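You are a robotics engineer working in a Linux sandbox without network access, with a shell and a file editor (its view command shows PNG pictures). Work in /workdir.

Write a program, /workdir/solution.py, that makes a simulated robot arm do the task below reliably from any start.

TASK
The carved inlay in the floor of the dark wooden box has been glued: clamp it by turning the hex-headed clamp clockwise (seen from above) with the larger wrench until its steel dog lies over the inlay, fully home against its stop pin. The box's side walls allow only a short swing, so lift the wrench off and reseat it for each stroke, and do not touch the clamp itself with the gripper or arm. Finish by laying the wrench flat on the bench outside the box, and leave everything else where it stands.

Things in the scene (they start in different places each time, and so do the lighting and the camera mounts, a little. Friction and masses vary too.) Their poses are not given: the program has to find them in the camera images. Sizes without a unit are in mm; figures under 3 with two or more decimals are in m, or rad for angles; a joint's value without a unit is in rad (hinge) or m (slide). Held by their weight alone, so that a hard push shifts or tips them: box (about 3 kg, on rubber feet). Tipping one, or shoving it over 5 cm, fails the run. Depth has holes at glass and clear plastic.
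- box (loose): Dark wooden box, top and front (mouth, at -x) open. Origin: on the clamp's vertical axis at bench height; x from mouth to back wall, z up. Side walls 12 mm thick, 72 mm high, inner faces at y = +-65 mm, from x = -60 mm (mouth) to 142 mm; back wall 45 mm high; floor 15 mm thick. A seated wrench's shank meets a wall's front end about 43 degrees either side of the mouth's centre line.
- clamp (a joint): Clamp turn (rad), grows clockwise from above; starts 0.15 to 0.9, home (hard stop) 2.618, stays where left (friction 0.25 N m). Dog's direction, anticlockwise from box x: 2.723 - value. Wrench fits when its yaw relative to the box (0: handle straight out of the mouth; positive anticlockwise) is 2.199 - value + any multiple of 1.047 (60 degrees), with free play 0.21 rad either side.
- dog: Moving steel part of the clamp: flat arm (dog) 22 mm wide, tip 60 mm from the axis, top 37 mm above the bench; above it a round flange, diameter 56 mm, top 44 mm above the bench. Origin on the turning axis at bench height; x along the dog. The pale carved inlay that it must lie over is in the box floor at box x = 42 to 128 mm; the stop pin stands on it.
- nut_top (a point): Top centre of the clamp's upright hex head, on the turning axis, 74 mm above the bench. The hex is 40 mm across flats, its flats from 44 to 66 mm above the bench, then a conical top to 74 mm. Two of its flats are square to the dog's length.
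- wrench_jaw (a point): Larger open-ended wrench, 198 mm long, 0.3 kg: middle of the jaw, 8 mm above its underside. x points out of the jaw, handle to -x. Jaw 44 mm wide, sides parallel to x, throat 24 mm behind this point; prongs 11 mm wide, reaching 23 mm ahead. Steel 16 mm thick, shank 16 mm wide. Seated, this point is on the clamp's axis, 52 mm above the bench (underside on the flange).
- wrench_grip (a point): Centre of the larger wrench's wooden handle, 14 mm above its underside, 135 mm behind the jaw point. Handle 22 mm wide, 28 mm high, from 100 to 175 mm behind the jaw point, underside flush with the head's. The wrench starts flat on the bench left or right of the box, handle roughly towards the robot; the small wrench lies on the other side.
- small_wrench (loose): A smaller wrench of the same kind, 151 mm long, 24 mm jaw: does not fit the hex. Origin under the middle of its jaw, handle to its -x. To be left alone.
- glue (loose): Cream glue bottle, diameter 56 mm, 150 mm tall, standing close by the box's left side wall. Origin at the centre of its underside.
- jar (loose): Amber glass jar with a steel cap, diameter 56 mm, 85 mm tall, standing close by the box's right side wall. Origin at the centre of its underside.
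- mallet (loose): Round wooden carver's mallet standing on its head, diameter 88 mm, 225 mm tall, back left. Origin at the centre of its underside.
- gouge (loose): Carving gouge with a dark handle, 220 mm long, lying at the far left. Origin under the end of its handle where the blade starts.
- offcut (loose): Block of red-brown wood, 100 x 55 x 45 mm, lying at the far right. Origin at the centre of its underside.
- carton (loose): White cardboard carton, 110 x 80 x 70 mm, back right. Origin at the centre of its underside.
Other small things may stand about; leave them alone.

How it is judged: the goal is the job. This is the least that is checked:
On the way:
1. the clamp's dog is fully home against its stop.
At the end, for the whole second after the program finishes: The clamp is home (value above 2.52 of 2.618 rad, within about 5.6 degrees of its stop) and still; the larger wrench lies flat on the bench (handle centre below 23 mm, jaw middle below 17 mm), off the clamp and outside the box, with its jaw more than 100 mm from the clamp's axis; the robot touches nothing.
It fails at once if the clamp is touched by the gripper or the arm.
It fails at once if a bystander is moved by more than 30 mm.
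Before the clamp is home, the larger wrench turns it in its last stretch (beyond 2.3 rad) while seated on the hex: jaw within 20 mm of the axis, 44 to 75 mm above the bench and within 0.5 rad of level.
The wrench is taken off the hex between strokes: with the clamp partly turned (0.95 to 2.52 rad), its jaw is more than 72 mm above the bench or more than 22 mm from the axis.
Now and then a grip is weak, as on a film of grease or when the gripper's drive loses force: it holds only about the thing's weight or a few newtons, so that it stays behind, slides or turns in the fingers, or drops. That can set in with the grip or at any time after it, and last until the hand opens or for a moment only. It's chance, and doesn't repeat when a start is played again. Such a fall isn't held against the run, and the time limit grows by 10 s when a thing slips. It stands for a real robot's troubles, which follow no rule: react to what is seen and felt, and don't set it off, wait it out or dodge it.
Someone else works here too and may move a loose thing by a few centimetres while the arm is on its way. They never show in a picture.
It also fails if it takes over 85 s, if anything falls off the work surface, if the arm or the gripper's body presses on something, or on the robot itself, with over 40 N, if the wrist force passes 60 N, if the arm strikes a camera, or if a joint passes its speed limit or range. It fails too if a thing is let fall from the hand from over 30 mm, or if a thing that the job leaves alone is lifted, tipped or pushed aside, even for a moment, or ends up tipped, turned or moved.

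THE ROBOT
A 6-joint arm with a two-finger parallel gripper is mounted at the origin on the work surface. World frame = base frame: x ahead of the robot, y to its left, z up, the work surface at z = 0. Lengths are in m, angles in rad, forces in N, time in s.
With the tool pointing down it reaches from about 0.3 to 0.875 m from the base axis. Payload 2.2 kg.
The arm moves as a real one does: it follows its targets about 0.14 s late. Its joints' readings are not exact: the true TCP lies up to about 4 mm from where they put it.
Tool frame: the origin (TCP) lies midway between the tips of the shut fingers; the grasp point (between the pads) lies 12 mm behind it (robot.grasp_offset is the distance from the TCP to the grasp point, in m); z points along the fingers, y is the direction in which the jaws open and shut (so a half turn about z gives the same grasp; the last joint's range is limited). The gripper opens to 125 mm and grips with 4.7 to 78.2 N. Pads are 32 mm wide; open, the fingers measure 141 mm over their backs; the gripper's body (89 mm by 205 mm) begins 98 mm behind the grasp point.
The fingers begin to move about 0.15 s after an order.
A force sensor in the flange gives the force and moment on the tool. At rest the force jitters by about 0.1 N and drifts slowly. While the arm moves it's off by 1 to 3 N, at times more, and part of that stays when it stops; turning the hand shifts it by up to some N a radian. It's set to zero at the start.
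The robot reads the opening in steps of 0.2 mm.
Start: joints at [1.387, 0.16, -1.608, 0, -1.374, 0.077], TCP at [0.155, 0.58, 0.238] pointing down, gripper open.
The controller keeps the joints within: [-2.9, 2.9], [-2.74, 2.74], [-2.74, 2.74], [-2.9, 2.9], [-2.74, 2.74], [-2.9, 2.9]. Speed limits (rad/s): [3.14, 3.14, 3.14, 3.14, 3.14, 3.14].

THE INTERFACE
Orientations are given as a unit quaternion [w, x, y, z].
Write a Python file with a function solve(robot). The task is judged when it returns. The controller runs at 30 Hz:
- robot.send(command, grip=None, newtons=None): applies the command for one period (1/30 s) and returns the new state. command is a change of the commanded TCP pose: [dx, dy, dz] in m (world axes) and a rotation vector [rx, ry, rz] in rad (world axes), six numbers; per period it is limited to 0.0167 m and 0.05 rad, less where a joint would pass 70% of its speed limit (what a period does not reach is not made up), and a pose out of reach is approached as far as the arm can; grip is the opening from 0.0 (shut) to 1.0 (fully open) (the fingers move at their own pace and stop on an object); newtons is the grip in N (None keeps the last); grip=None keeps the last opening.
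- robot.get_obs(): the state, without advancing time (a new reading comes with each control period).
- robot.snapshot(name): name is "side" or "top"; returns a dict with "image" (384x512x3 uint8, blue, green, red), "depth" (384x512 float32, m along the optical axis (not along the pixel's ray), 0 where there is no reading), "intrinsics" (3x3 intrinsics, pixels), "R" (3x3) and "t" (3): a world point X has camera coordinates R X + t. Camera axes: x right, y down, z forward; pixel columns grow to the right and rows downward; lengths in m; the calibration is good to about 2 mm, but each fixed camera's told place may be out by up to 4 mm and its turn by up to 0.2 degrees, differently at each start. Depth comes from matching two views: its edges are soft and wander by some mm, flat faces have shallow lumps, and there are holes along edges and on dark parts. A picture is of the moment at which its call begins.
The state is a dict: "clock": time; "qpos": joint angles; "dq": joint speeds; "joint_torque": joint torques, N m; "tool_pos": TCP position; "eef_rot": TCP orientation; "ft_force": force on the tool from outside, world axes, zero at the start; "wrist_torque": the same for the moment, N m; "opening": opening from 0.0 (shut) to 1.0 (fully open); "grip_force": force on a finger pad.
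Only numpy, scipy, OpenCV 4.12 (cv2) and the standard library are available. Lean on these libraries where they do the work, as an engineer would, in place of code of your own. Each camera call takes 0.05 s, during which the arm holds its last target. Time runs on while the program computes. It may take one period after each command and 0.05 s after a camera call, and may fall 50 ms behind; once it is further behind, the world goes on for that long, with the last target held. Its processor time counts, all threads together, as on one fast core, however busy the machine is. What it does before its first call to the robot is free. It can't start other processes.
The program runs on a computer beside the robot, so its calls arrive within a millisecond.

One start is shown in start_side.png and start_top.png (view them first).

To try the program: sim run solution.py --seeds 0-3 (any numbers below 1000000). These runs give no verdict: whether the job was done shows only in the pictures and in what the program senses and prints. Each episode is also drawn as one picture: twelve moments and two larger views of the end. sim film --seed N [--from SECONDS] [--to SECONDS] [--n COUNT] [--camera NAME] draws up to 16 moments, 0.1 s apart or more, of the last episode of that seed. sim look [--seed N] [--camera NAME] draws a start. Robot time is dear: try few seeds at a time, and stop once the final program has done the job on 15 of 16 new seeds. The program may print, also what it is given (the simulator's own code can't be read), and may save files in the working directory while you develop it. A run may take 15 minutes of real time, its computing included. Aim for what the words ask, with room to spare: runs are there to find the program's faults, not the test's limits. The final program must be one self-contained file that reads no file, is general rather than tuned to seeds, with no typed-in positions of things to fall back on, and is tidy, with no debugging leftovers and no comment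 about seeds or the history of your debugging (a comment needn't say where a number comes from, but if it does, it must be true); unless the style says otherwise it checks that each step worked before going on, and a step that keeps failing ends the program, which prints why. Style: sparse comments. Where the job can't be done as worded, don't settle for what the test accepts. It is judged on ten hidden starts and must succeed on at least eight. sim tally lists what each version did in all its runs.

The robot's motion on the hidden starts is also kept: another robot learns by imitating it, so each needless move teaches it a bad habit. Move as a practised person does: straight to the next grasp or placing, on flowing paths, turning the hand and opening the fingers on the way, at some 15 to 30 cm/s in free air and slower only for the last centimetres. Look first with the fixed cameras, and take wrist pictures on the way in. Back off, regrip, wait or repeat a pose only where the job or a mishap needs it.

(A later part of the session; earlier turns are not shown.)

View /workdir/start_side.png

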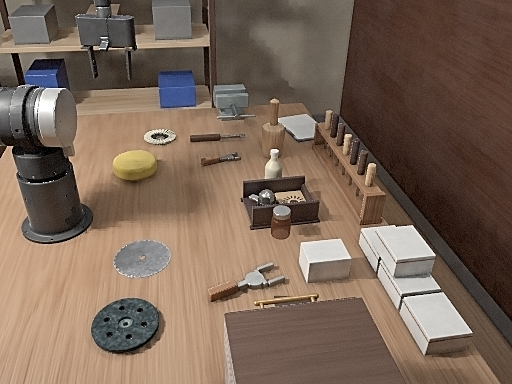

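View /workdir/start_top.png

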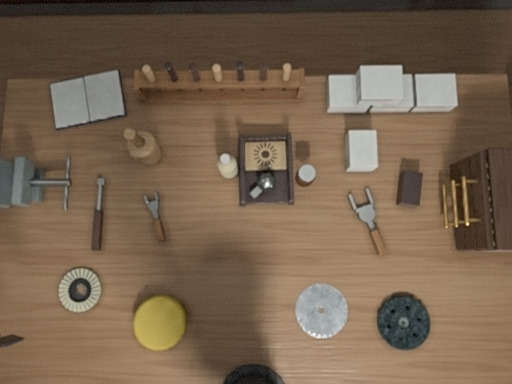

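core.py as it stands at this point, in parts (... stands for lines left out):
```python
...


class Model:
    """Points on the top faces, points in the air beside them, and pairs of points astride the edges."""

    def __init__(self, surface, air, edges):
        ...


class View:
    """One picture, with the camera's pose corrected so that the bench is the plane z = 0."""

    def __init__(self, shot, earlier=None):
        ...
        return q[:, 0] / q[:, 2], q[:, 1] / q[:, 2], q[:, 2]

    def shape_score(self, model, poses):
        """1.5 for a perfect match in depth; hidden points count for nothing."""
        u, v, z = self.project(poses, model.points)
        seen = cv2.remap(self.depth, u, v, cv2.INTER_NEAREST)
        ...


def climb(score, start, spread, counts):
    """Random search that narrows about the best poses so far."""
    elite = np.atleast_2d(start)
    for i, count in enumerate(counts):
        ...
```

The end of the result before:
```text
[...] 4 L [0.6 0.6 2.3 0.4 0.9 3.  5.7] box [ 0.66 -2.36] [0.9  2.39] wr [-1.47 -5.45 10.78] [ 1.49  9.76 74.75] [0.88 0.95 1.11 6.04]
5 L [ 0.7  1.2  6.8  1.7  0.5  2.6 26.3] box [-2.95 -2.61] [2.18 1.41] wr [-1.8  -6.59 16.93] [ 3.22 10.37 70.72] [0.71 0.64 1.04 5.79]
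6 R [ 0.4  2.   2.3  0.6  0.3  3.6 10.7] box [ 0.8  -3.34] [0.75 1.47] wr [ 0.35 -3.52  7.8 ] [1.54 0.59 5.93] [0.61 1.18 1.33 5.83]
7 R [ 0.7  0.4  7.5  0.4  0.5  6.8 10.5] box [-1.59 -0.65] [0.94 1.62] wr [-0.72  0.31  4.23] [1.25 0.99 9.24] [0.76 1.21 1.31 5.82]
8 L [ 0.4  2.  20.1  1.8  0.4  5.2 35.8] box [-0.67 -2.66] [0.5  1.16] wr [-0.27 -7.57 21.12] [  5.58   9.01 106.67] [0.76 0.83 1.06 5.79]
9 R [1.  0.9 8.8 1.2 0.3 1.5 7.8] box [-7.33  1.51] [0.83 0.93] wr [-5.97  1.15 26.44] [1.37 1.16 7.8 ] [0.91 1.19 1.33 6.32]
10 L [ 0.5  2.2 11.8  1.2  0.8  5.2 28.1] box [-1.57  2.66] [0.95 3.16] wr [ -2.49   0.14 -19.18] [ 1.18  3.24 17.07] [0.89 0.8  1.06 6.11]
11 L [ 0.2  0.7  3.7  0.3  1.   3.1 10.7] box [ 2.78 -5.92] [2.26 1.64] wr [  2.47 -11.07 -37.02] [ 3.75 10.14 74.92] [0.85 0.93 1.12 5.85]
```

```bash
cd /workdir; cat > solution.py <<'E'
"""Turn the clamp home with the larger wrench, stroke by stroke, then lay the wrench on the bench.

A pose is [x, y, z, yaw, pitch, roll]. The wrench's origin is under the middle of its jaw.
The hand's pose is the TCP's with z turned upward, so that it is level when the fingers point down.
"""
from collections import deque

import cv2
import numpy as np
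from numpy import linspace
from numpy.linalg import norm
from scipy.spatial import cKDTree
from scipy.spatial.transform import Rotation

cv2.setNumThreads(1)
RNG = np.random.default_rng(0)
DT = 1 / 30

ARM_START = np.array([0.155, 0.58, 0.238, 1.31, 0, 0])
FULL_OPENING = 0.125
SENSOR_HEIGHT = 0.27  # above the held wrench
HAND_INERTIA = 0.2  # N m at the sensor per m/s^2 of level acceleration
FIRM, EASY = 78, 25  # grip, N

GRASP = np.array([-0.128, 0, 0.008, 0, 0, 0])  # the hand in the wrench's frame
HOME, DOG_AT_ZERO, FIT_AT_ZERO, FLAT, PLAY = 2.618, 2.723, 2.199, np.pi / 3, 0.21
SWING = 0.65  # either side of the mouth's centre line
HOVER, LOOK_HEIGHT, SEAT = 0.087, 0.079, 0.045  # heights of the wrench's underside
THROAT_GAP = 0.004
STOP_TORQUE = 0.6


class Mishap(Exception):
    """The wrench has to be put down, found and taken up afresh."""


class GiveUp(Exception):
    pass


def pose(x=0.0, y=0.0, z=0.0, yaw=0.0, pitch=0.0):
    return np.array([x, y, z, yaw, pitch, 0.0])


def rotation(p):
    return Rotation.from_euler("ZYX", p[..., 3:])


def compose(a, b):
    turn = rotation(a)
    return np.concatenate([a[..., :3] + turn.apply(b[..., :3]), (turn * rotation(b)).as_euler("ZYX")], -1)


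def inverse(p):
    back = rotation(p).inv()
    return np.r_[-back.apply(p[:3]), back.as_euler("ZYX")]


def wrap(angle, period=2 * np.pi):
    return (angle + period / 2) % period - period / 2


def yawed(vector, yaw):
    return Rotation.from_rotvec([0, 0, yaw]).apply(vector)


def beyond(value, band):
    return value - np.clip(value, -band, band)


def bezier(*points, count=24):
    s = linspace(0, 1, count)[:, None]
    while len(points) > 1:
        points = [a + s * (b - a) for a, b in zip(points, points[1:])]
    return points[0]


# ---------------------------------------------------------------- shapes, written in mm

def grid(xs, ys, z):
    return np.array([(x, y, z) for x in xs for y in ys], float) / 1000


def ring(radius, z, x=0, angles=linspace(0, 2 * np.pi, 18, endpoint=False)):
    return np.c_[x + radius * np.cos(angles), radius * np.sin(angles), np.full(len(angles), z)] / 1000


def both(*ys):
    return [sign * y for y in ys for sign in (-1, 1)]


class Model:
    """Points on the top faces, points in the air beside them, and pairs of points astride the edges."""

    def __init__(self, surface, air, edges):
        self.count = sum(map(len, surface))
        self.points = np.vstack(surface + air)
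        self.edges = np.vstack(edges(-1.5) + edges(1.5))


WRENCH = Model(
    [grid(linspace(-20, 18, 6), both(27.5), 15), grid([-30, -40], linspace(-20, 20, 5), 16),
     grid([-50, -60], [-13, 0, 13], 16), grid(linspace(-70, -92, 4), [0], 16),
     grid(linspace(-106, -169, 8), both(4), 28)],
    [grid(linspace(-36, 20, 6), both(41), 17), grid(linspace(-15, 20, 5), both(13), 17), grid([-16], both(6), 17),
     grid([31], both(27), 17), grid([-80, -88], both(17), 17), grid([-50, -66], both(33), 17),
     grid(linspace(-106, -169, 7), both(20), 28), grid([-184], both(5), 28)],
    lambda d: [grid(linspace(-18, 18, 8), both(33 + d, 22 - d), 15), grid([-24 + d], linspace(-16, 16, 8), 16),
               grid([23 + d], both(25, 27.5, 30), 14), ring(25 + d, 16, -47, both(*linspace(1.6, 2.6, 6))),
               grid(linspace(-76, -94, 6), both(8 + d), 16), grid(linspace(-106, -168, 8), both(11 + d), 27),
               grid([-100 + d, -175 - d], [-6, 0, 6], 27)])
BOX = Model(
    [grid(linspace(-54, 136, 14), both(71), 71), grid([136], linspace(-50, 50, 6), 44),
     grid([75, 115], [-40, 0, 40], 25), ring(13, 69)],
    [grid(linspace(-54, 136, 10), both(56, 86), 71), grid([-69, 151], both(71), 71), ring(29, 68)],
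    lambda d: [grid(linspace(48, 122, 12), both(62 + d), 25), grid([41 - d, 129 + d], both(*linspace(20, 56, 7)), 25),
               ring(12 + d, 25, 90), grid(linspace(-50, 130, 10), both(76 + d), 71)])
DOG = Model(
    [grid(linspace(36, 55, 4), [-5, 0, 5], 37)],
    [grid(linspace(40, 55, 4), both(19), 37)],
    lambda d: [grid(linspace(34, 57, 8), both(11 + d), 37)])

WRENCH_OUTLINE = np.vstack([grid([23, 0, -24, -50], both(33), 0), grid([-80, -110, -140, -175], both(11), 0)])
BOX_WALLS = grid(linspace(-64, 142, 30), both(67, 80), 0)
BOX_MOUTH = grid([-66], linspace(-70, 70, 15), 0)


# ---------------------------------------------------------------- seeing

class View:
    """One picture, with the camera's pose corrected so that the bench is the plane z = 0."""

    def __init__(self, shot, earlier=None):
        self.K = shot["intrinsics"]
        self.colour = np.sqrt(shot["image"].astype(np.float32))
        self.depth = np.where(shot["depth"] > 0, shot["depth"], cv2.medianBlur(shot["depth"], 3))
        if earlier:
            self.R, self.eye = earlier.R, earlier.eye
            return
        self.R, self.eye = shot["R"], -shot["R"].T @ shot["t"]
        points = self.cloud(4, -0.012, 0.012)
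        terms = np.c_[points[:, :2] - self.eye[:2], np.ones(len(points))]
        near = np.ones(len(points), bool)
        for tolerance in (0.005, 0.003, 0.003):
            plane = np.linalg.lstsq(terms[near], points[near, 2], rcond=None)[0]
            near = abs(terms @ plane - points[:, 2]) < tolerance
        self.R = self.R @ Rotation.from_rotvec([plane[1], -plane[0], 0]).as_matrix()
        self.eye = self.eye - [0, 0, plane[2]]

    def cloud(self, step, low, high):
        """Points of the working area between two heights, without the blur around the arm's outline."""
        nearest = cv2.erode(np.where(self.depth > 0, self.depth, np.float32(9)), np.ones((7, 7), np.uint8))
        v, u = step * np.array(np.nonzero(((self.depth > 0) & (self.depth - nearest < 0.15))[::step, ::step]))
        rays = np.c_[u, v, np.ones(len(u))] @ np.linalg.inv(self.K).T
        p = (rays * self.depth[v, u, None]) @ self.R + self.eye
        return p[(p[:, 0] > 0.1) & (p[:, 0] < 0.85) & (abs(p[:, 1]) < 0.55) & (p[:, 2] > low) & (p[:, 2] < high)]

    def project(self, poses, points):
        lens = self.K @ self.R
        maps = np.dstack([lens @ rotation(poses).as_matrix(), (poses[:, :3] - self.eye) @ lens.T])
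        q = maps.reshape(-1, 4).astype(np.float32) @ np.c_[points, np.ones(len(points))].T.astype(np.float32)
        q = q.reshape(len(poses), 3, -1)
        return q[:, 0] / q[:, 2], q[:, 1] / q[:, 2], q[:, 2]

    def behind(self, poses, points):
        """How far points lie behind the surface seen, in mm scaled to the depth noise at their range."""
        u, v, z = self.project(poses, points)
        return (z - cv2.remap(self.depth, u, v, cv2.INTER_NEAREST)) * 1300 / z ** 2

    def shape_score(self, model, poses):
        """1.5 for a perfect match in depth; hidden points count for nothing."""
        surface, air = np.split(self.behind(poses, model.points), [model.count], axis=1)
        return (np.interp(surface, [-14, -2, 2, 12], [-1, 1, 1, 0]).mean(1)
                + np.interp(air, [-12, 0, 15, 40], [0.5, -0.5, -0.5, 0]).mean(1))

    def edge_score(self, model, poses, visible):
        u, v, _ = self.project(poses, model.edges)
        inner, outer = np.split(cv2.remap(self.colour, u, v, cv2.INTER_LINEAR), 2, axis=1)
        return (np.tanh(norm(inner - outer, axis=2) / 4) * visible).mean(1)


def shape_score(views, model, poses):
    return np.concatenate([np.mean([view.shape_score(model, poses[i:i + 4000]) for view in views], 0)
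                           for i in range(0, len(poses), 4000)])


def climb(score, start, spread, counts):
    """Random search that narrows about the best poses so far."""
    elite = start[None]
    for i, count in enumerate(counts):
        trials = elite[RNG.integers(len(elite), size=count)] + RNG.normal(size=(count, 6)) * spread * 0.55 ** i
        trials[:len(elite)] = elite
        elite = trials[np.argsort(-score(trials))[:6]]
    return elite[0]


def fit(views, model, guesses, spread):
    """Match depth first, then depth and the sharper colour edges together. Gives the pose and its depth score."""
    guesses, spread = np.atleast_2d(guesses), np.array(spread, float)
    best = guesses[shape_score(views, model, guesses).argmax()]
    best = climb(lambda p: shape_score(views, model, p), best, spread, [400, 200, 100, 100])
    masks = [(view.behind(best[None], model.edges) < 15).reshape(2, -1).all(0) for view in views]

    def score(poses):
        edges = np.mean([view.edge_score(model, poses, mask) for view, mask in zip(views, masks)], 0)
        return shape_score(views, model, poses) + 6 * edges

    best = climb(score, best, np.minimum(spread, [0.003, 0.003, 0.002, 0.03, 0.02, 0.02]), [200, 100, 100, 80, 80])
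    return best, shape_score(views, model, best[None])[0]


def hung_on(points, anchor, yaws, pitches=(0,)):
    """Every pose that puts a model's anchor on one of the points."""
    turns = np.array([(0, 0, 0, yaw, pitch, 0) for yaw in yaws for pitch in pitches], float)
    turns[:, :3] = -rotation(turns).apply(anchor)
    return (np.pad(points, ((0, 0), (0, 3)))[:, None] + turns).reshape(-1, 6)


def find_standing(view, model, anchor, yaws, name):
    guesses = hung_on(view.cloud(2, anchor[2] - 0.007, anchor[2] + 0.007), anchor, yaws)
    guesses[:, 2] = 0
    found, score = fit([view], model, guesses, pose(0.004, 0.004, yaw=0.05))
    if score < 0.8:
        raise GiveUp(f"the {name} is not to be seen")
    return found


def read_clamp(view, box):
    """The clamp's turn, or None if the dog is hidden."""
    guesses = box + np.outer(DOG_AT_ZERO - linspace(0, HOME, 80), pose(yaw=1))
    dog, score = fit([view], DOG, guesses, pose(yaw=0.03))
    return DOG_AT_ZERO - (dog[3] - box[3]) if score > 0.85 else None


# ---------------------------------------------------------------- moving and feeling

class Arm:
    """Targets pass through a moving average, so that one move flows into the next."""

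    WINDOW = np.hanning(13)[1:-1] / np.hanning(13).sum()
    UPSIDE_DOWN = Rotation.from_rotvec([np.pi, 0, 0])

    def __init__(self, robot):
        self.robot = robot
        self.command = ARM_START
        self.targets = np.tile(ARM_START, (len(self.WINDOW), 1))
        self.states = deque([robot.get_obs()] * 9, maxlen=9)

    @property
    def target(self):
        return self.targets[-1].copy()

    @property
    def hand(self):
        state = self.states[-1]
        turn = Rotation.from_quat(state["eef_rot"], scalar_first=True) * self.UPSIDE_DOWN
        return np.r_[state["tool_pos"], turn.as_euler("ZYX")]

    @property
    def gap(self):
        return self.states[-1]["opening"] * FULL_OPENING

    def mean(self, key, count=3):
        return np.mean([state[key] for state in list(self.states)[-count:]], 0)

    def steady_moment(self):
        """The wrist's moment in the hand's heading, less the part due to its own acceleration."""
        first, middle, last = (self.states[i]["tool_pos"] for i in (0, 4, 8))
        acceleration = (first - 2 * middle + last) / (4 * DT) ** 2
        moment = np.average([state["wrist_torque"] for state in self.states], 0, [0, 1, 2, 3, 4, 3, 2, 1, 0])
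        return yawed(moment - HAND_INERTIA * np.cross([0, 0, 1], acceleration), -self.hand[3])

    def step(self, target=None, gap=None, newtons=None):
        self.targets = np.vstack([self.targets[1:], self.target if target is None else target])
        wanted = self.WINDOW @ self.targets
        shift = wanted[:3] - self.command[:3]
        turn = (rotation(wanted) * rotation(self.command).inv()).as_rotvec()
        share = 1 / max(1, norm(shift) / 0.016, norm(turn) / 0.049)
        self.command = self.command + share * (wanted - self.command)
        grip = None if gap is None else gap / FULL_OPENING
        self.states.append(self.robot.send(share * np.r_[shift, turn], grip=grip, newtons=newtons))

    def follow(self, path, speed, watch=None):
        """Run along the poses from the present target; stop early if the watch returns true."""
        path = np.vstack([self.target, path])
        legs = np.diff(path, axis=0)
        times = np.r_[0, np.cumsum(np.maximum(norm(legs[:, :3], axis=1) / speed, norm(legs[:, 3:], axis=1) / 1.3))]
        for t in linspace(0, times[-1], int(times[-1] / DT) + 2)[1:]:
            self.step(np.array([np.interp(t, times, axis) for axis in path.T]))
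            if watch and watch():
                return

    def wait(self, seconds, watch=None):
        for _ in range(round(seconds / DT)):
            self.step()
            if watch and watch():
                return

    def nudge(self, shift):
        """Move at once, past the smoothing."""
        self.targets[:, :3] += shift

    def halt(self):
        self.targets[:] = self.hand

    def rebase(self):
        """At rest: take up any part of the commands that the arm did not carry out."""
        error = self.hand - self.command
        self.command, self.targets = self.command + error, self.targets + error


# ---------------------------------------------------------------- the job

class Job:
    def __init__(self, robot):
        self.robot, self.arm = robot, Arm(robot)
        self.cameras = {}
        top, side = self.look("top", "side")
        self.box = find_standing(top, BOX, [0, 0, 0.073], linspace(-0.7, 0.7, 11), "box")
        self.wrench = find_standing(top, WRENCH, [-0.135, 0, 0.028], linspace(-1, 1, 17), "larger wrench")
        self.turn = read_clamp(top, self.box)
        if self.turn is None:
            raise GiveUp("the clamp's dog is not to be seen")
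        side.eye = side.eye - (fit([side], BOX, self.box, pose(0.005, 0.005))[0] - self.box)[:3]
        self.obstacles = self.bystanders(top)
        self.grasp = GRASP.copy()
        self.skew = np.zeros(6)  # where the cameras put the hand, less where the joints put it
        self.free_force = np.zeros(3)
        self.free_moment = np.zeros(3)
        self.doubt = 0
        self.home = False

    def look(self, *names):
        for name in names:
            self.cameras[name] = View(self.robot.snapshot(name), self.cameras.get(name))
        return [self.cameras[name] for name in names]

    def in_box(self, p):
        return compose(inverse(self.box), p)

    def over_box(self, wrench):
        x, y = self.in_box(wrench)[:2]
        return -0.09 < x < 0.16 and abs(y) < 0.1

    def hand_for(self, wrench):
        return compose(wrench, self.grasp) - self.skew

    def held_by(self, hand):
        return compose(hand + self.skew, inverse(self.grasp))

    def on_hex(self, swing, height):
        return compose(self.box + pose(z=height, yaw=swing), pose(-THROAT_GAP))

    # ------------------------------------------------------------ planning

    def bystanders(self, top):
        points = top.cloud(2, 0.012, 0.16)
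        b = rotation(self.box).inv().apply(points - self.box[:3])
        w = rotation(self.wrench).inv().apply(points - self.wrench[:3])
        box = (abs(b[:, 0] - 0.04) < 0.12) & (abs(b[:, 1]) < 0.088)
        wrench = (abs(w[:, 0] + 0.076) < 0.115) & (abs(w[:, 1]) < 0.05)
        return points[~box & ~wrench, :2]

    def crowding(self, wrenches, box_parts, margin):
        """How far each wrench pose intrudes on the margin around things, or on the arm's inner reach."""
        tree = cKDTree(np.vstack([self.obstacles, (rotation(self.box).apply(box_parts) + self.box[:3])[:, :2]]))
        outlines = WRENCH_OUTLINE @ rotation(wrenches).as_matrix().transpose(0, 2, 1) + wrenches[:, None, :3]
        room = tree.query(outlines[..., :2], distance_upper_bound=margin)[0].min(1)
        reach = norm(compose(wrenches, self.grasp)[:, :2], axis=1)
        return np.maximum(margin - room, 0) + np.maximum(0.34 - reach, 0)

    def route(self, outside, hover):
        """The shortest clear curve from a place on the bench in through the box's mouth."""
        back = compose(self.box * [0, 0, 0, 1, 0, 0], pose(-1)) * [1, 1, 0, 0, 0, 0]
        third = (hover - outside) / 3
        curves = np.array([bezier(outside, outside + third * [0, 1, 0, 1, 1, 1] + a * back,
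                                  hover - third * [0, 0, 0, 1, 1, 1] + b * back, hover)
                           for a in (-0.03, 0, 0.05, 0.1, 0.15) for b in (0.04, 0.1, 0.16, 0.22, 0.28)])
        travelled = norm(curves[..., :2] - outside[:2], axis=2)
        curves[..., 2] = np.minimum(HOVER, outside[2] + 0.03 + 2.5 * travelled)
        length = norm(np.diff(curves[..., :2], axis=1), axis=2).sum(1)
        crowding = self.crowding(curves.reshape(-1, 6), BOX_WALLS, 0.03).reshape(len(curves), -1)
        return curves[(length + 10 * crowding.max(1) + 30 * crowding.mean(1)).argmin()]

    def resting_place(self, wrench):
        places = compose(self.box, np.array([pose(x, y, yaw=yaw) for x in linspace(-0.125, -0.2, 6)
                                             for y in linspace(-0.2, 0.2, 21) for yaw in linspace(-0.75, 0.75, 7)]))
        travel = norm((self.hand_for(places) - self.hand_for(wrench))[:, :4] * [1, 1, 0, 0.1], axis=1)
        travel += norm(places[:, :2] - wrench[:2], axis=1)
        return places[(travel + 30 * self.crowding(places, np.vstack([BOX_WALLS, BOX_MOUTH]), 0.03)).argmin()]

    def next_swing(self):
        """The yaw, furthest anticlockwise within the walls, at which the jaw drops over the hex."""
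        fits = SWING + 0.07 - (SWING + 0.07 - FIT_AT_ZERO + self.turn) % FLAT
        return min(fits - 0.02, SWING)

    # ------------------------------------------------------------ watches

    def tare(self):
        self.free_force = self.arm.mean("ft_force", 6)
        self.free_moment = self.arm.steady_moment()

    def guard(self, limit=14):
        if norm(self.arm.mean("ft_force", 2) - self.free_force) > limit:
            self.arm.halt()
            raise Mishap("the hand met something")

    def holding(self):
        return 0.015 < self.arm.gap < 0.032

    def watch_grip(self, limit=14):
        if not self.holding():
            raise Mishap("the wrench is out of the fingers")
        self.guard(limit)

    def head_hangs(self):
        """Whether the wrist feels the overhanging head, and nothing else."""
        roll, pitch, _ = self.arm.steady_moment()
        return 0.09 < pitch < 0.36 and abs(roll) < 0.14

    def watch_carry(self):
        self.watch_grip()
        self.doubt = 0 if self.head_hangs() or self.held_by(self.arm.hand)[2] < 0.03 else self.doubt + 1
        if self.doubt % 12 == 4 and abs(self.see_held(self.look("side"))[4]) > 0.12:
            raise Mishap("the wrench turned in the fingers")

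    def see_held(self, views):
        """The wrench's pose, allowing for its having slid in the fingers or turned about the pads."""
        hand = self.arm.hand + self.skew
        moves = np.array([compose(pose(z=0.01, pitch=pitch), pose(slide, 0, -0.01))
                          for pitch in linspace(-0.3, 0.9, 25) for slide in (-0.016, -0.008, 0, 0.008, 0.016, 0.024)])
        guesses = compose(compose(hand, moves), inverse(self.grasp))
        wrench, score = fit(views, WRENCH, guesses, pose(0.004, 0.004, 0.003, pitch=0.02))
        if score < 0.4:
            raise Mishap("the wrench is not where the hand should hold it")
        self.wrench = wrench
        return wrench

    def give_way(self):
        """Let the hex centre the jaw. Gives the upward force on the jaw and the torque about the clamp's axis."""
        arm, yaw, lever = self.arm, self.arm.hand[3], -self.grasp[0]
        moment = yawed(arm.mean("wrist_torque", 2), -yaw) - self.free_moment
        up = (arm.mean("ft_force") - self.free_force)[2]
        along, across = -(moment[1] + lever * up) / SENSOR_HEIGHT, moment[0] / SENSOR_HEIGHT
        shift = yawed([beyond(along, 1.5), beyond(across, 0.4), 0], yaw) * 0.001 * DT
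        arm.nudge(shift)
        self.skew[:3] -= shift
        return up, moment[2] - lever * across

    # ------------------------------------------------------------ steps

    def pick_up(self):
        arm = self.arm
        self.grasp, self.skew[2] = GRASP.copy(), 0
        if abs(self.wrench[3]) > 1.9:
            raise GiveUp("the wrench lies with its handle away from the arm")
        level = self.wrench * [1, 1, 1, 1, 1, 0]
        goal = self.hand_for(level)
        x, y = self.in_box(goal)[:2]
        if -0.075 < x < 0.17 and abs(y) < 0.11:
            raise GiveUp("the wrench's handle lies too near the clamp to be gripped")
        self.tare()
        if norm((goal - arm.hand)[:3] * [0.4, 1, 0.4]) > 0.016:
            flat = not level[2] and not level[4]
            arm.step(gap=0.085 if flat else 0.05)
            rise = pose(z=max(0, 0.12 - arm.target[2]))
            arm.follow(bezier(arm.target, arm.target + rise, goal + pose(z=0.13), goal + pose(z=0.07)), 0.28, self.guard)
            arm.follow(goal + pose(z=0.04), 0.1, self.guard)
            if flat:
                goal = self.follow_wrench(goal)
        arm.follow(goal, 0.1, self.guard)
        arm.wait(0.17, self.guard)
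        arm.step(gap=0, newtons=FIRM)
        arm.wait(0.3)
        top, = self.look("top")
        self.find_box(top)
        self.obstacles = np.vstack([self.obstacles, self.bystanders_afresh(top)])
        arm.wait(0.6, lambda: arm.mean("grip_force", 2) > 0.7 * FIRM)
        if not self.holding():
            raise Mishap("the fingers missed the handle")
        arm.rebase()
        self.free_force = self.free_force - [0, 0, 3]
        self.doubt = 0

    def bystanders_afresh(self, top):
        points = self.bystanders(top)
        return points[norm(points - self.arm.hand[:2], axis=1) > 0.14]

    def follow_wrench(self, goal):
        """A last look before the fingers go down, as the wrench may have been moved."""
        seen, score = fit(self.look("side"), WRENCH, self.wrench, pose(0.022, 0.022, yaw=0.12))
        if score < 0.55:
            raise Mishap("the wrench is no longer where it was seen")
        if norm((self.hand_for(seen) - goal)[:4] * [1, 0.7, 0, 0.07]) > 0.007:
            self.wrench, goal = seen, self.hand_for(seen)
            self.arm.follow(goal + pose(z=0.035), 0.15, self.guard)
        return goal

    def find_box(self, top):
        box, score = fit([top], BOX, self.box, pose(0.015, 0.015, yaw=0.06))
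        if score > 0.5:
            moved = norm((box - self.box)[:4] * [1, 1, 0, 0.08]) > 0.004
            self.box = box if moved else (box + self.box) / 2

    def carry_to_hex(self):
        hover = self.on_hex(self.next_swing(), HOVER)
        if self.over_box(self.wrench):
            self.lift_clear()
            self.arm.follow(self.hand_for(hover), 0.18, self.watch_grip)
        else:
            self.arm.follow(self.hand_for(self.route(self.wrench * [1, 1, 1, 1, 0, 0], hover)), 0.22, self.watch_carry)

    def lift_clear(self):
        """Raise a wrench that was taken up inside the box, drawing a low head out from under the flange first."""
        level = self.wrench * [1, 1, 1, 1, 0, 0]
        if level[2] < 0.035:
            level = compose(level, pose(-0.015, z=0.005))
        self.arm.follow(self.hand_for(np.array([level, np.r_[level[:2], HOVER, level[3:]]])), 0.1, self.watch_grip)

    def line_up(self):
        """Sink towards the hex and measure jaw and box in the same pictures."""
        arm = self.arm
        for _ in range(3):
            arm.follow(self.hand_for(self.on_hex(self.next_swing(), LOOK_HEIGHT)), 0.02, self.watch_grip)
            arm.wait(0.1, self.watch_grip)
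            expected, aim = self.held_by(arm.hand), arm.target
            views = self.look("top", "side")
            self.find_box(views[0])
            wrench = self.see_held(views)
            along, across, up = yawed((wrench - expected)[:3], -expected[3])
            if abs(wrench[4]) > 0.1 or abs(across) > 0.015 or abs(up) > 0.012:
                raise Mishap("the wrench has shifted in the fingers")
            if abs(along) > 0.007:
                self.grasp[0], along = self.grasp[0] - along, 0
            self.skew[:3] += yawed([along, across, up], expected[3])
            goal = self.hand_for(self.on_hex(self.next_swing(), LOOK_HEIGHT))
            if norm((goal - aim)[:2]) < 0.012:
                return
            arm.follow(goal + pose(z=HOVER - LOOK_HEIGHT), 0.1, self.watch_grip)
        raise Mishap("the jaw does not line up with the hex")

    def seat(self):
        """Lower the jaw over the hex. Gives the height reached."""
        arm, swing = self.arm, self.next_swing()
        height, speed = LOOK_HEIGHT, 0.0
        self.tare()
        for _ in range(round(2.2 / DT)):
            arm.step(self.hand_for(self.on_hex(swing, height)))
            self.watch_grip(20)
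            up, _ = self.give_way()
            speed = min(speed + 0.004, 0.05 * np.clip((3.5 - up) / 2, -0.2, 1))
            drop = min(speed * DT, height - SEAT)
            height -= drop
            arm.nudge([0, 0, -drop])
            if height < SEAT + 0.0002 or (height < SEAT + 0.004 and up > 3):
                break
        return height

    def stroke(self, height):
        """Turn until the wall is near or the stop is felt, and see where the dog has got to."""
        arm, swing = self.arm, self.next_swing()
        start = swing
        at_stop = start + wrap(FIT_AT_ZERO - self.turn - start, FLAT) - PLAY - (HOME - self.turn)
        last = at_stop > -SWING - 0.1
        end = max(at_stop - 0.1, -SWING - 0.07) if last else -SWING
        stopped, lag = False, 0
        while lag < 12 and not stopped:
            rate = np.interp(swing - at_stop, [0.03, 0.25], [0.15, 0.85]) if last else 0.85
            swing = max(swing - rate * DT, end)
            lag += swing == end
            arm.step(self.hand_for(self.on_hex(swing, height)))
            self.watch_grip(25)
            up, torque = self.give_way()
            rise = max(up - 3, 0) * 0.001 * DT
            height += rise
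            arm.nudge([0, 0, rise])
            swung = self.in_box(self.held_by(arm.hand))[3]
            self.turn = max(self.turn, min(HOME, HOME + at_stop - swung))
            stopped = torque > STOP_TORQUE
        if stopped:
            arm.halt()
        seen = read_clamp(self.look("top")[0], self.box)
        if seen is not None and abs(seen - self.turn) > 0.07:
            self.turn = seen
        self.home = stopped and self.turn > HOME - 0.07
        return swung

    def lift_off(self, swing, height):
        eased = swing + 0.12
        self.arm.follow(self.hand_for(self.on_hex(eased, height)), 0.1, lambda: self.watch_grip(25))
        self.wrench = self.on_hex(eased, HOVER)
        self.arm.follow(self.hand_for(self.wrench), 0.12, lambda: self.watch_grip(25))

    def clamp_home(self):
        self.carry_to_hex()
        failures = 0
        while not self.home:
            self.line_up()
            before, height = self.turn, self.seat()
            if height > SEAT + 0.009:
                self.arm.follow(self.hand_for(self.on_hex(self.next_swing(), HOVER)), 0.1, lambda: self.watch_grip(25))
                swing = self.next_swing() - 0.8  # to uncover the dog
            else:
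                swing = self.stroke(height)
                self.lift_off(swing, height)
            print(f"clamp at {self.turn:.2f} rad" + (", against its stop" if self.home else ""))
            if not self.home:
                failures += self.turn < before + 0.1
                if failures > 3:
                    raise GiveUp("the wrench does not turn the clamp home")
                self.swing_back(swing)

    def swing_back(self, swing):
        if swing < self.in_box(self.held_by(self.arm.target))[3] - 0.3:
            self.swing_to(max(swing, -SWING))
            self.arm.wait(0.3)
            self.turn = read_clamp(self.look("top")[0], self.box) or self.turn
        self.swing_to(self.next_swing())

    def swing_to(self, swing):
        now = self.in_box(self.held_by(self.arm.target))[3]
        arc = np.array([self.on_hex(s, HOVER) for s in linspace(now, swing, 16)])
        self.arm.follow(self.hand_for(arc), 0.2, self.watch_grip)

    def lay_down(self):
        arm = self.arm
        if self.wrench[2] < LOOK_HEIGHT:
            self.lift_clear()
        start = self.held_by(arm.target)
        place = self.resting_place(start)
        arm.follow(self.hand_for(self.route(place, start)[::-1]), 0.2, self.watch_carry)
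        arm.follow(self.hand_for(place + pose(z=0.008)), 0.12, self.watch_carry)
        self.tare()
        arm.follow(self.hand_for(place - pose(z=0.008)), 0.025, lambda: self.touched(4))
        arm.wait(0.3, lambda: self.touched(4))
        self.wrench = place
        self.let_go()

    def touched(self, newtons):
        if (self.arm.mean("ft_force", 2) - self.free_force)[2] > newtons:
            self.arm.halt()
            return True

    def let_go(self):
        self.arm.step(gap=0.05)
        self.arm.wait(0.8, lambda: self.arm.gap > 0.04)

    def withdraw(self):
        self.arm.follow(self.arm.target + pose(z=max(0, 0.1 - self.arm.target[2])), 0.2)
        self.arm.wait(0.3)

    def set_down(self):
        """After a mishap: lower the handle until the wrench rests, letting it turn between the pads."""
        arm = self.arm
        arm.wait(0.3)
        self.wrench = self.held_by(arm.hand)
        if not self.holding():
            return
        try:
            self.see_held(self.look("top", "side"))
        except Mishap:
            pass
        arm.step(newtons=EASY)
        self.free_force = self.free_force * [1, 1, 0] + [0, 0, -2]
        head = self.wrench * [1, 1, 0, 1, 0, 0]
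        if self.over_box(head):
            # The gripper's body would come down on what stands beside the box.
            head[3] = self.box[3] + np.clip(head[3] - self.box[3], -0.35, 0.6)
        goal = self.hand_for(head) - pose(z=0.003)
        arm.follow(np.r_[goal[:2], arm.target[2], goal[3:]], 0.12)
        arm.follow(goal + pose(z=0.03 if arm.target[2] > 0.04 else 0), 0.09, lambda: self.touched(12))
        if not self.touched(12):
            arm.follow(goal, 0.04, lambda: self.touched(12))
            arm.wait(0.3, lambda: self.touched(12))
        self.wrench = head

    def find_wrench(self):
        """Search near where it was last; if the arm hides it, draw the arm aside and search everywhere."""
        for everywhere in (False, True):
            views = self.look("top", "side")
            points = np.vstack([view.cloud(2, 0.009, 0.1) for view in views])
            points = points[cKDTree(self.obstacles).query(points[:, :2])[0] > 0.008]
            head = compose(self.wrench, pose(-0.045))
            points = points[norm(points[:, :2] - head[:2], axis=1) < (0.3 if everywhere else 0.07)]
            points = points[np.unique(np.round(points / 0.007), axis=0, return_index=True)[1]]
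            yaws = linspace(-np.pi, np.pi, 36) if everywhere else self.wrench[3] + linspace(-0.45, 0.45, 7)
            if len(points):
                guesses = hung_on(points, [-0.045, 0, 0.016], yaws, (0, -0.1, -0.2, -0.3, -0.4))
                guesses = guesses[abs(compose(guesses, pose(-0.175))[:, 2]) < 0.014]  # handle's end on the bench
                if len(guesses):
                    self.wrench, score = fit(views, WRENCH, guesses, [0.004, 0.004, 0.003, 0.06, 0.04, 0.05])
                    if score > 0.6:
                        if abs(self.wrench[2]) < 0.007 and abs(self.wrench[4]) < 0.07:
                            self.wrench = self.wrench * [1, 1, 0, 1, 0, 0]
                        return
            if not everywhere:
                self.withdraw()
                aside = pose(0.25, np.copysign(0.35, self.arm.hand[1]), 0.2, self.arm.hand[3])
                self.arm.follow(bezier(self.arm.target, self.arm.target + pose(z=0.1), aside), 0.28)
                self.arm.wait(0.4)
        raise GiveUp("the wrench is not to be found")

    def put_away(self):
        """Whether the wrench lies flat, well outside the box."""
        outline = rotation(self.in_box(self.wrench)).apply(WRENCH_OUTLINE) + self.in_box(self.wrench)[:3]
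        outside = (outline[:, 0] < -0.072) | (abs(outline[:, 1]) > 0.09)
        flat = not self.wrench[2] and not self.wrench[4]
        return flat and outside.all() and norm(self.wrench[:2] - self.box[:2]) > 0.11

    def check_clamp(self):
        top = self.cameras["top"]
        self.find_box(top)
        seen = read_clamp(top, self.box)
        if seen is not None and (not self.home or seen < HOME - 0.09):
            self.turn, self.home = min(seen, HOME), False

    def run(self):
        for _ in range(6):
            try:
                self.pick_up()
                if not self.home:
                    self.clamp_home()
                self.lay_down()
                self.withdraw()
            except Mishap as mishap:
                print(f"{mishap}: taking it up afresh")
                self.set_down()
                self.let_go()
            self.find_wrench()
            self.check_clamp()
            if self.home and self.put_away():
                if self.arm.target[2] < 0.09:
                    self.withdraw()
                return
        raise GiveUp("too many mishaps")


def solve(robot):
    try:
        Job(robot).run()
        print("done: the clamp is home and the wrench lies on the bench")
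    except GiveUp as reason:
        print(f"stopped: {reason}")
E
cat > dev_tail.py <<'E'

import pickle, sys
_solve=solve
FAULT=None
#FAULT
class Proxy:
    def __init__(s,r): s.r=r;s.L=[];s.S=[];s.job=None;s.t=0;s.n=None;s.t0={};s.weak=None;s.done=False
    def get_obs(s): return s.r.get_obs()
    def tag(s):
        f=sys._getframe(2);n=[]
        while f:
            o=f.f_locals.get('self')
            if isinstance(o,Job): s.job=o;n.append(f.f_code.co_name)
            f=f.f_back
        n=[x for x in n if x not in('run','clamp_home','look','<lambda>')]
        return n[-1] if n else '-'
    def send(s,c,grip=None,newtons=None):
        tag=s.tag()
        if not s.L or s.L[-1]['tag']!=tag: s.t0.setdefault(tag,[]).append(s.t)
        if newtons: s.n=newtons
        if FAULT and not s.done:
            name,k,dt,dur,mode=FAULT
            if s.weak is None and len(s.t0.get(name,[]))>k and s.t>=s.t0[name][k]+dt: s.weak=s.t;print('FAULT at %.2f'%s.t)
            if s.weak is not None:
                newtons=4.7
                if mode=='drop': grip=.3
                if s.t>s.weak+dur or (grip and mode!='drop'):
                    s.done=True;newtons=s.n
                    if mode=='drop':grip=0
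        o=s.r.send(c,grip=grip,newtons=newtons);s.t=o['clock'];j=s.job
        s.L.append(dict(o,tag=tag,cmd=j.arm.command,skew=j.skew.copy(),f0=j.free_force,m0=j.free_moment,box=j.box,turn=j.turn))
        return o
    def snapshot(s,n):
        d=s.r.snapshot(n);s.S.append(dict(name=n,shot=d,tag=s.tag(),t=s.t));return d
_fit=fit
def fit(views,model,g,sp):
    p,sc=_fit(views,model,g,sp)
    print('   %.2f %-14s %s'%(P.t,sys._getframe(1).f_code.co_name,'WBD'[[WRENCH,BOX,DOG].index(model)]),(p*1000).round(1).tolist(),'%.2f'%sc, ('v=%.3f'%(DOG_AT_ZERO-p[3]+P.job.box[3]) if model is DOG else ''))
    return p,sc
def solve(r):
    global P
    P=Proxy(r)
    try:_solve(P)
    finally:
        o=r.get_obs();print('phases',' '.join('%s@%.1f'%(k,t) for t,k in sorted((t,k) for k,v in P.t0.items() for t in v)))
        k='%d'%(P.L[0]['box'][0]*1e4) if P.L else 'x';print('log',k)
        pickle.dump((P.L,P.S),open('data/log_%s.pkl'%k,'wb'))
E
cat > dev.sh <<'E'
#!/bin/bash
(cat solution.py; sed "s/^#FAULT/FAULT=${2:-None}/" dev_tail.py) > dev.py; sim run dev.py --seeds $1
E
chmod +x dev.sh; ./dev.sh 2-3
```

```text
seed 2: stopped at 80.30 s: the program stopped with an error, or used up its computing time (80.3 s, 3.55 s of it while the program computed)
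  peaks (forces smoothed over 0.04 s; joint_speed as a share of its limit): {'wrist_N': 33.85, 'joint_speed': 0.52}; upsets: ['wrench was moved 19 mm at 3.6 s']
  printed:
    Traceback (most recent call last):
      File "/workdir/dev.py", line 790, in solve
        pickle.dump((P.L,P.S),open('data/log_%s.pkl'%k,'wb'))
        ~~~~~~~~~~~^^^^^^^^^^^^^^^^^^^^^^^^^^^^^^^^^^^^^^^^^^
    OSError: [Errno 27] File too large
       0.00 find_standing  B [617.9, -20.3, 0.0, -213.2, 0.0, 0.0] 1.28 
       0.00 find_standing  W [579.8, -299.7, 0.0, -177.2, 0.0, 0.0] 1.38 
       0.00 read_clamp     D [617.9, -20.3, 0.0, 1912.8, 0.0, 0.0] 1.35 v=0.597
       0.00 __init__       B [613.1, -21.2, 0.0, -213.2, 0.0, 0.0] 0.76 
       3.85 follow_wrench  W [596.5, -308.5, 0.0, -178.1, 0.0, 0.0] 0.93 
       4.90 find_box       B [617.9, -20.3, 0.0, -212.1, 0.0, 0.0] 1.23 
       7.75 find_box       B [617.8, -20.8, 0.0, -209.0, 0.0, 0.0] 0.82 
       7.75 see_held       W [614.2, -19.3, 78.5, 321.8, 8.3, 1.5] 0.48 
       10.52 read_clamp     D [617.9, -20.5, 0.0, 994.0, 0.0, 0.0] 1.19 v=1.518
    clamp at 1.57 rad
       12.50 find_box       B [617.9, -20.5, 0.0, -214.3, 0.0, 0.0] 0.75 
       12.50 see_held       W [610.7, -22.1, 82.4, 388.4, 10.5, 2.2] 0.45 
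       16.37 read_clamp     D [617.9, -20.5, 0.0, -91.8, 0.0, 0.0] 1.26 v=2.602
    clamp at 2.62 rad
       18.42 find_box       B [618.2, -21.3, 0.0, -202.1, 0.0, 0.0] 0.68 
       18.42 see_held       W [616.0, -24.0, 82.7, 391.6, 0.6, 1.3] 0.46 
       21.12 read_clamp     D [618.0, -20.9, 0.0, -94.4, 0.0, 0.0] 1.14 v=2.610
    clamp at 2.62 rad
       22.37 find_box       B [617.9, -21.2, 0.0, -204.5, 0.0, 0.0] 0.64 
       22.37 see_held       W [614.3, -22.9, 83.5, 398.5, 9.6, 2.5] 0.29 
    the wrench is not where the hand should hold it: taking it up afresh
       22.77 see_held       W [613.4, -23.9, 79.1, 401.0, 7.1, 1.2] 0.44 
       24.60 find_wrench    W [627.0, -84.0, 65.0, -19.1, -380.2, 20.9] 0.15 
       27.27 find_wrench    W [615.3, -22.7, 46.0, 397.6, -277.9, 17.9] 0.94 
       27.27 find_box       B [618.0, -20.3, 0.0, -209.7, 0.0, 0.0] 1.24 
       27.27 read_clamp     D [618.0, -20.7, 0.0, -103.4, 0.0, 0.0] 1.19 v=2.619
       31.27 find_box       B [618.2, -21.2, 0.0, -196.3, 0.0, 0.0] 1.15 
       32.68 find_box       B [618.0, -21.7, 0.0, -199.5, 0.0, 0.0] 0.73 
       32.68 see_held       W [614.0, -23.8, 83.4, 405.0, 2.8, 0.2] 0.43 
       35.38 read_clamp     D [618.0, -21.3, 0.0, -99.1, 0.0, 0.0] 1.30 v=2.621
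    clamp at 2.62 rad
       36.63 find_box       B [618.0, -21.3, 0.0, -200.8, 0.0, 0.0] 0.72 
       36.63 see_held       W [616.2, -20.3, 81.7, 404.8, 10.2, 1.5] 0.33 
    the wrench is not where the hand should hold it: taking it up afresh
       37.03 see_held       W [615.3, -23.6, 79.8, 407.0, 1.6, 0.4] 0.51 
       38.87 find_wrench    W [623.9, -66.5, 54.5, 160.9, -320.0, -74.2] 0.40 
       41.57 find_wrench    W [615.7, -24.3, 46.4, 400.2, -279.9, 19.5] 0.94 
       41.57 find_box       B [617.7, -20.4, 0.0, -212.2, 0.0, 0.0] 1.22 
       41.57 read_clamp     D [617.9, -20.9, 0.0, -96.0, 0.0, 0.0] 1.15 v=2.612
       45.52 find_box       B [618.1, -20.3, 0.0, -212.9, 0.0, 0.0] 1.30 
       46.93 find_box       B [618.1, -21.3, 0.0, -201.1, 0.0, 0.0] 0.76 
       46.93 see_held       W [614.9, -24.6, 83.8, 401.6, 3.9, -0.6] 0.46 
       49.63 read_clamp     D [618.0, -21.0, 0.0, -93.9, 0.0, 0.0] 1.19 v=2.612
    clamp at 2.62 rad
       50.88 find_box       B [618.1, -21.2, 0.0, -203.6, 0.0, 0.0] 0.74 
       50.88 see_held       W [614.0, -24.2, 83.0, 399.4, 1.6, 1.4] 0.46 
       53.58 read_clamp     D [618.1, -21.1, 0.0, -102.7, 0.0, 0.0] 1.30 v=2.621
    clamp at 2.62 rad
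       54.83 find_box       B [618.3, -21.3, 0.0, -203.1, 0.0, 0.0] 0.72 
       54.83 see_held       W [615.6, -21.2, 81.5, 400.4, 0.5, 1.2] 0.39 
    the wrench is not where the hand should hold it: taking it up afresh
       55.23 see_held       W [615.1, -23.6, 78.4, 402.5, 7.7, 0.1] 0.55 
       57.07 find_wrench    W [627.8, -66.8, 56.1, 160.3, -295.1, -23.8] 0.38 
       59.77 find_wrench    W [615.9, -24.2, 46.3, 403.0, -278.9, 15.9] 0.97 
       59.77 find_box       B [618.1, -20.2, 0.0, -212.8, 0.0, 0.0] 1.25 
       59.77 read_clamp     D [618.2, -20.7, 0.0, -101.3, 0.0, 0.0] 1.09 v=2.616
       63.78 find_box       B [618.4, -21.6, 0.0, -193.4, 0.0, 0.0] 1.27 
       65.20 find_box       B [618.5, -21.4, 0.0, -200.2, 0.0, 0.0] 0.75 
       65.20 see_held       W [616.1, -24.2, 83.4, 405.7, -11.1, -1.2] 0.44 
       67.90 read_clamp     D [618.4, -21.3, 0.0, -99.4, 0.0, 0.0] 1.29 v=2.622
    clamp at 2.62 rad
       69.15 find_box       B [618.3, -21.6, 0.0, -199.8, 0.0, 0.0] 0.72 
       69.15 see_held       W [614.8, -23.1, 82.5, 403.2, 9.9, -1.0] 0.43 
       71.85 read_clamp     D [618.3, -21.4, 0.0, -86.4, 0.0, 0.0] 1.16 v=2.609
    clamp at 2.62 rad
       73.07 find_box       B [618.1, -21.0, 0.0, -205.6, 0.0, 0.0] 0.70 
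       73.07 see_held       W [615.0, -22.8, 84.0, 402.1, -0.3, -0.3] 0.52 
       75.77 read_clamp     D [618.2, -21.2, 0.0, -91.6, 0.0, 0.0] 1.04 v=2.612
    clamp at 2.62 rad
       77.02 find_box       B [617.9, -22.0, 0.0, -193.9, 0.0, 0.0] 0.70 
       77.02 see_held       W [612.7, -24.6, 84.2, 400.8, 1.8, -0.1] 0.46 
       79.72 read_clamp     D [618.0, -21.6, 0.0, -82.8, 0.0, 0.0] 1.25 v=2.607
    clamp at 2.62 rad
    stopped: the wrench does not turn the clamp home
    phases pick_up@0.0 carry_to_hex@5.0 line_up@7.2 seat@7.8 stroke@8.8 lift_off@10.5 swing_back@11.1 line_up@12.0 seat@12.5 stroke@13.5 lift_off@16.4 swing_back@16.9 line_up@17.9 seat@18.4 stroke@19.4 lift_off@21.1 swing_back@21.7 line_up@21.8 set_down@22.4 let_go@24.3 find_wrench@24.6 pick_up@27.3 carry_to_hex@31.4 line_up@32.2 seat@32.7 stroke@33.7 lift_off@35.4 swing_back@36.0 line_up@36.1 set_down@36.6 let_go@38.6 find_wrench@38.9 pick_up@41.6 carry_to_hex@45.6 line_up@46.4 seat@46.9 stroke@47.9 lift_off@49.6 swing_back@50.2 line_up@50.4 seat@50.9 stroke@51.9 lift_off@53.6 swing_back@54.2 line_up@54.3 set_down@54.8 let_go@56.8 find_wrench@57.1 pick_up@59.8 carry_to_hex@63.9 line_up@64.7 seat@65.2 stroke@66.2 lift_off@67.9 swing_back@68.5 line_up@68.6 seat@69.2 stroke@70.2 lift_off@71.8 swing_back@72.4 line_up@72.6 seat@73.1 stroke@74.1 lift_off@75.8 swing_back@76.3 line_up@76.5 seat@77.0 stroke@78.0 lift_off@79.7
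    log 6178
seed 3: stopped at 81.26 s: the program stopped with an error, or used up its computing time (81.26 s, 6.94 s of it while the program computed)
  peaks (forces smoothed over 0.04 s; joint_speed as a share of its limit): {'wrist_N': 33.66, 'joint_speed': 0.52}; upsets: ['wrench was moved 25 mm at 1.4 s']
  printed:
    Traceback (most recent call last):
      File "/workdir/dev.py", line 790, in solve
        pickle.dump((P.L,P.S),open('data/log_%s.pkl'%k,'wb'))
        ~~~~~~~~~~~^^^^^^^^^^^^^^^^^^^^^^^^^^^^^^^^^^^^^^^^^^
    OSError: [Errno 27] File too large
       0.00 find_standing  B [604.8, -28.4, 0.0, 32.2, 0.0, 0.0] 1.20 
       0.00 find_standing  W [563.0, 304.3, 0.0, 183.2, 0.0, 0.0] 1.45 
       0.00 read_clamp     D [604.8, -28.4, 0.0, 2548.6, 0.0, 0.0] 1.41 v=0.207
       0.00 __init__       B [605.4, -25.3, 0.0, 32.2, 0.0, 0.0] 0.49 
       2.10 follow_wrench  W [551.4, 322.4, 0.0, 208.0, 0.0, 0.0] 0.86 
       3.15 find_box       B [605.2, -30.2, 0.0, 50.5, 0.0, 0.0] 1.30 
       6.13 find_box       B [604.9, -29.9, 0.0, 44.3, 0.0, 0.0] 1.04 
       6.13 see_held       W [598.9, -25.6, 78.6, -79.0, 2.4, 0.3] 0.56 
       8.13 read_clamp     D [605.0, -29.6, 0.0, 1966.9, 0.0, 0.0] 0.18 v=0.799
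    clamp at 0.53 rad
       10.15 find_box       B [604.6, -28.6, 0.0, 36.0, 0.0, 0.0] 0.70 
       10.15 see_held       W [601.6, -30.5, 84.7, 644.5, -0.6, 0.3] 0.40 
       13.02 read_clamp     D [604.8, -29.1, 0.0, 1290.0, 0.0, 0.0] 1.12 v=1.472
    clamp at 1.47 rad
       14.33 find_box       B [605.4, -29.9, 0.0, 43.9, 0.0, 0.0] 1.04 
       14.33 see_held       W [601.8, -27.2, 82.7, -302.9, -3.2, 0.2] 0.68 
       16.07 read_clamp     D [605.1, -29.5, 0.0, 1253.9, 0.0, 0.0] 1.15 v=1.511
    clamp at 1.57 rad
       18.08 find_box       B [605.0, -28.2, 0.0, 29.3, 0.0, 0.0] 0.69 
       18.08 see_held       W [601.9, -31.3, 85.5, 644.3, -10.2, -0.1] 0.37 
    the wrench is not where the hand should hold it: taking it up afresh
       18.48 see_held       W [602.0, -30.6, 81.7, 647.9, -13.0, -1.2] 0.45 
       20.32 find_wrench    W [623.1, -69.6, 59.7, 365.1, -349.6, -29.3] 0.33 
       22.92 find_wrench    W [602.3, -30.0, 45.6, 631.0, -282.6, 9.4] 0.93 
       22.92 find_box       B [605.0, -28.2, 0.0, 29.1, 0.0, 0.0] 1.21 
       22.92 read_clamp     D [605.0, -28.5, 0.0, 1252.3, 0.0, 0.0] 1.40 v=1.503
       26.80 find_box       B [605.1, -30.3, 0.0, 51.8, 0.0, 0.0] 1.20 
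       28.25 find_box       B [605.6, -29.6, 0.0, 42.9, 0.0, 0.0] 0.74 
       28.25 see_held       W [599.2, -32.5, 82.3, 690.5, 13.7, 3.6] 0.43 
       32.15 read_clamp     D [605.3, -29.5, 0.0, 127.9, 0.0, 0.0] 1.17 v=2.638
    clamp at 2.62 rad
       34.20 find_box       B [605.4, -30.3, 0.0, 51.6, 0.0, 0.0] 0.67 
       34.20 see_held       W [602.5, -33.5, 83.2, 646.3, 10.5, 2.6] 0.37 
    the wrench is not where the hand should hold it: taking it up afresh
       34.60 see_held       W [601.1, -35.1, 81.3, 650.6, 10.3, 0.2] 0.36 
       36.40 find_wrench    W [625.1, -88.2, 70.4, 254.2, -422.1, 61.7] 0.22 
       39.03 find_wrench    W [603.6, -32.5, 45.8, 641.6, -294.9, -32.0] 1.06 
       39.03 find_box       B [604.9, -29.7, 0.0, 42.3, 0.0, 0.0] 1.17 
       39.03 read_clamp     D [605.1, -29.8, 0.0, 199.2, 0.0, 0.0] 1.17 v=2.568
       42.96 find_box       B [605.0, -28.2, 0.0, 29.4, 0.0, 0.0] 1.19 
       44.44 find_box       B [604.9, -28.1, 0.0, 29.7, 0.0, 0.0] 0.64 
       44.44 see_held       W [600.7, -32.9, 82.5, 684.9, 29.8, 1.4] 0.35 
    the wrench is not where the hand should hold it: taking it up afresh
       44.84 see_held       W [602.2, -36.3, 82.5, 685.6, 14.2, -0.5] 0.30 
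       46.74 find_wrench    W [626.1, -86.7, 68.7, 253.0, -424.3, -65.0] 0.23 
       49.38 find_wrench    W [602.4, -33.8, 48.0, 650.2, -301.4, -72.1] 0.92 
       49.38 find_box       B [605.1, -30.2, 0.0, 51.1, 0.0, 0.0] 1.24 
       49.38 read_clamp     D [605.1, -29.4, 0.0, 174.6, 0.0, 0.0] 1.12 v=2.591
       53.33 find_box       B [605.0, -30.3, 0.0, 53.1, 0.0, 0.0] 1.26 
       54.78 find_box       B [604.9, -28.3, 0.0, 31.3, 0.0, 0.0] 0.62 
       54.78 see_held       W [601.6, -31.7, 80.2, 680.7, 23.5, 0.3] 0.34 
    the wrench is not where the hand should hold it: taking it up afresh
       55.18 see_held       W [603.0, -34.3, 78.5, 680.9, 27.6, -1.2] 0.36 
       57.05 find_wrench    W [618.3, -72.3, 48.5, 353.6, -320.5, 74.4] 0.33 
       59.68 find_wrench    W [603.8, -33.3, 46.2, 661.3, -285.2, -20.3] 0.94 
       59.68 find_box       B [605.0, -30.2, 0.0, 49.5, 0.0, 0.0] 1.17 
       59.68 read_clamp     D [605.0, -29.7, 0.0, 188.6, 0.0, 0.0] 1.20 v=2.579
       63.60 find_box       B [604.6, -28.3, 0.0, 34.2, 0.0, 0.0] 1.22 
       65.02 find_box       B [605.2, -30.3, 0.0, 50.8, 0.0, 0.0] 0.62 
       65.02 see_held       W [601.0, -35.2, 83.8, 680.9, 8.9, -2.0] 0.33 
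    the wrench is not where the hand should hold it: taking it up afresh
       65.42 see_held       W [601.0, -33.5, 79.3, 683.2, 4.2, -1.4] 0.30 
       67.28 find_wrench    W [627.9, -87.8, 66.4, 249.9, -416.9, -30.1] 0.25 
       69.92 find_wrench    W [603.7, -32.6, 45.9, 675.2, -275.7, -26.5] 0.95 
       69.92 find_box       B [605.3, -30.1, 0.0, 49.0, 0.0, 0.0] 1.28 
       69.92 read_clamp     D [605.1, -29.9, 0.0, 194.0, 0.0, 0.0] 1.23 v=2.576
       73.83 find_box       B [605.7, -29.8, 0.0, 48.0, 0.0, 0.0] 1.18 
       75.25 find_box       B [604.6, -28.1, 0.0, 29.4, 0.0, 0.0] 0.71 
       75.25 see_held       W [602.5, -37.5, 86.7, 694.6, -9.2, -1.3] 0.33 
    the wrench is not where the hand should hold it: taking it up afresh
       75.65 see_held       W [601.3, -34.7, 79.9, 694.9, -5.5, -1.5] 0.36 
       77.38 find_wrench    W [614.5, -69.9, 58.2, 388.9, -365.4, 107.0] 0.38 
       79.98 find_wrench    W [596.7, -36.0, 44.1, 679.4, -268.6, -65.1] 1.07 
       79.98 find_box       B [605.1, -28.3, 0.0, 30.7, 0.0, 0.0] 1.27 
       79.98 read_clamp     D [605.1, -28.6, 0.0, 161.9, 0.0, 0.0] 1.21 v=2.596
    stopped: too many mishaps
    phases pick_up@0.0 carry_to_hex@3.3 line_up@5.6 seat@6.1 stroke@7.1 lift_off@8.1 swing_back@8.8 line_up@9.6 seat@10.2 stroke@11.2 lift_off@13.0 swing_back@13.6 line_up@13.8 seat@14.3 stroke@15.3 lift_off@16.1 swing_back@16.7 line_up@17.6 set_down@18.1 let_go@20.1 find_wrench@20.3 pick_up@22.9 carry_to_hex@26.9 line_up@27.8 seat@28.2 stroke@29.2 lift_off@32.1 swing_back@32.7 line_up@33.7 set_down@34.2 let_go@36.1 find_wrench@36.4 pick_up@39.0 carry_to_hex@43.0 line_up@43.9 set_down@44.4 let_go@46.5 find_wrench@46.7 pick_up@49.4 carry_to_hex@53.4 line_up@54.2 set_down@54.8 let_go@56.8 find_wrench@57.0 pick_up@59.7 carry_to_hex@63.7 line_up@64.5 set_down@65.0 let_go@67.0 find_wrench@67.3 pick_up@69.9 carry_to_hex@73.9 line_up@74.7 set_down@75.2 let_go@77.1 find_wrench@77.4
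    log 6048
seed 2 drawn, picture: /workdir/pics/film_17_2.png
seed 3 drawn, picture: /workdir/pics/film_17_3.png
2 run
```

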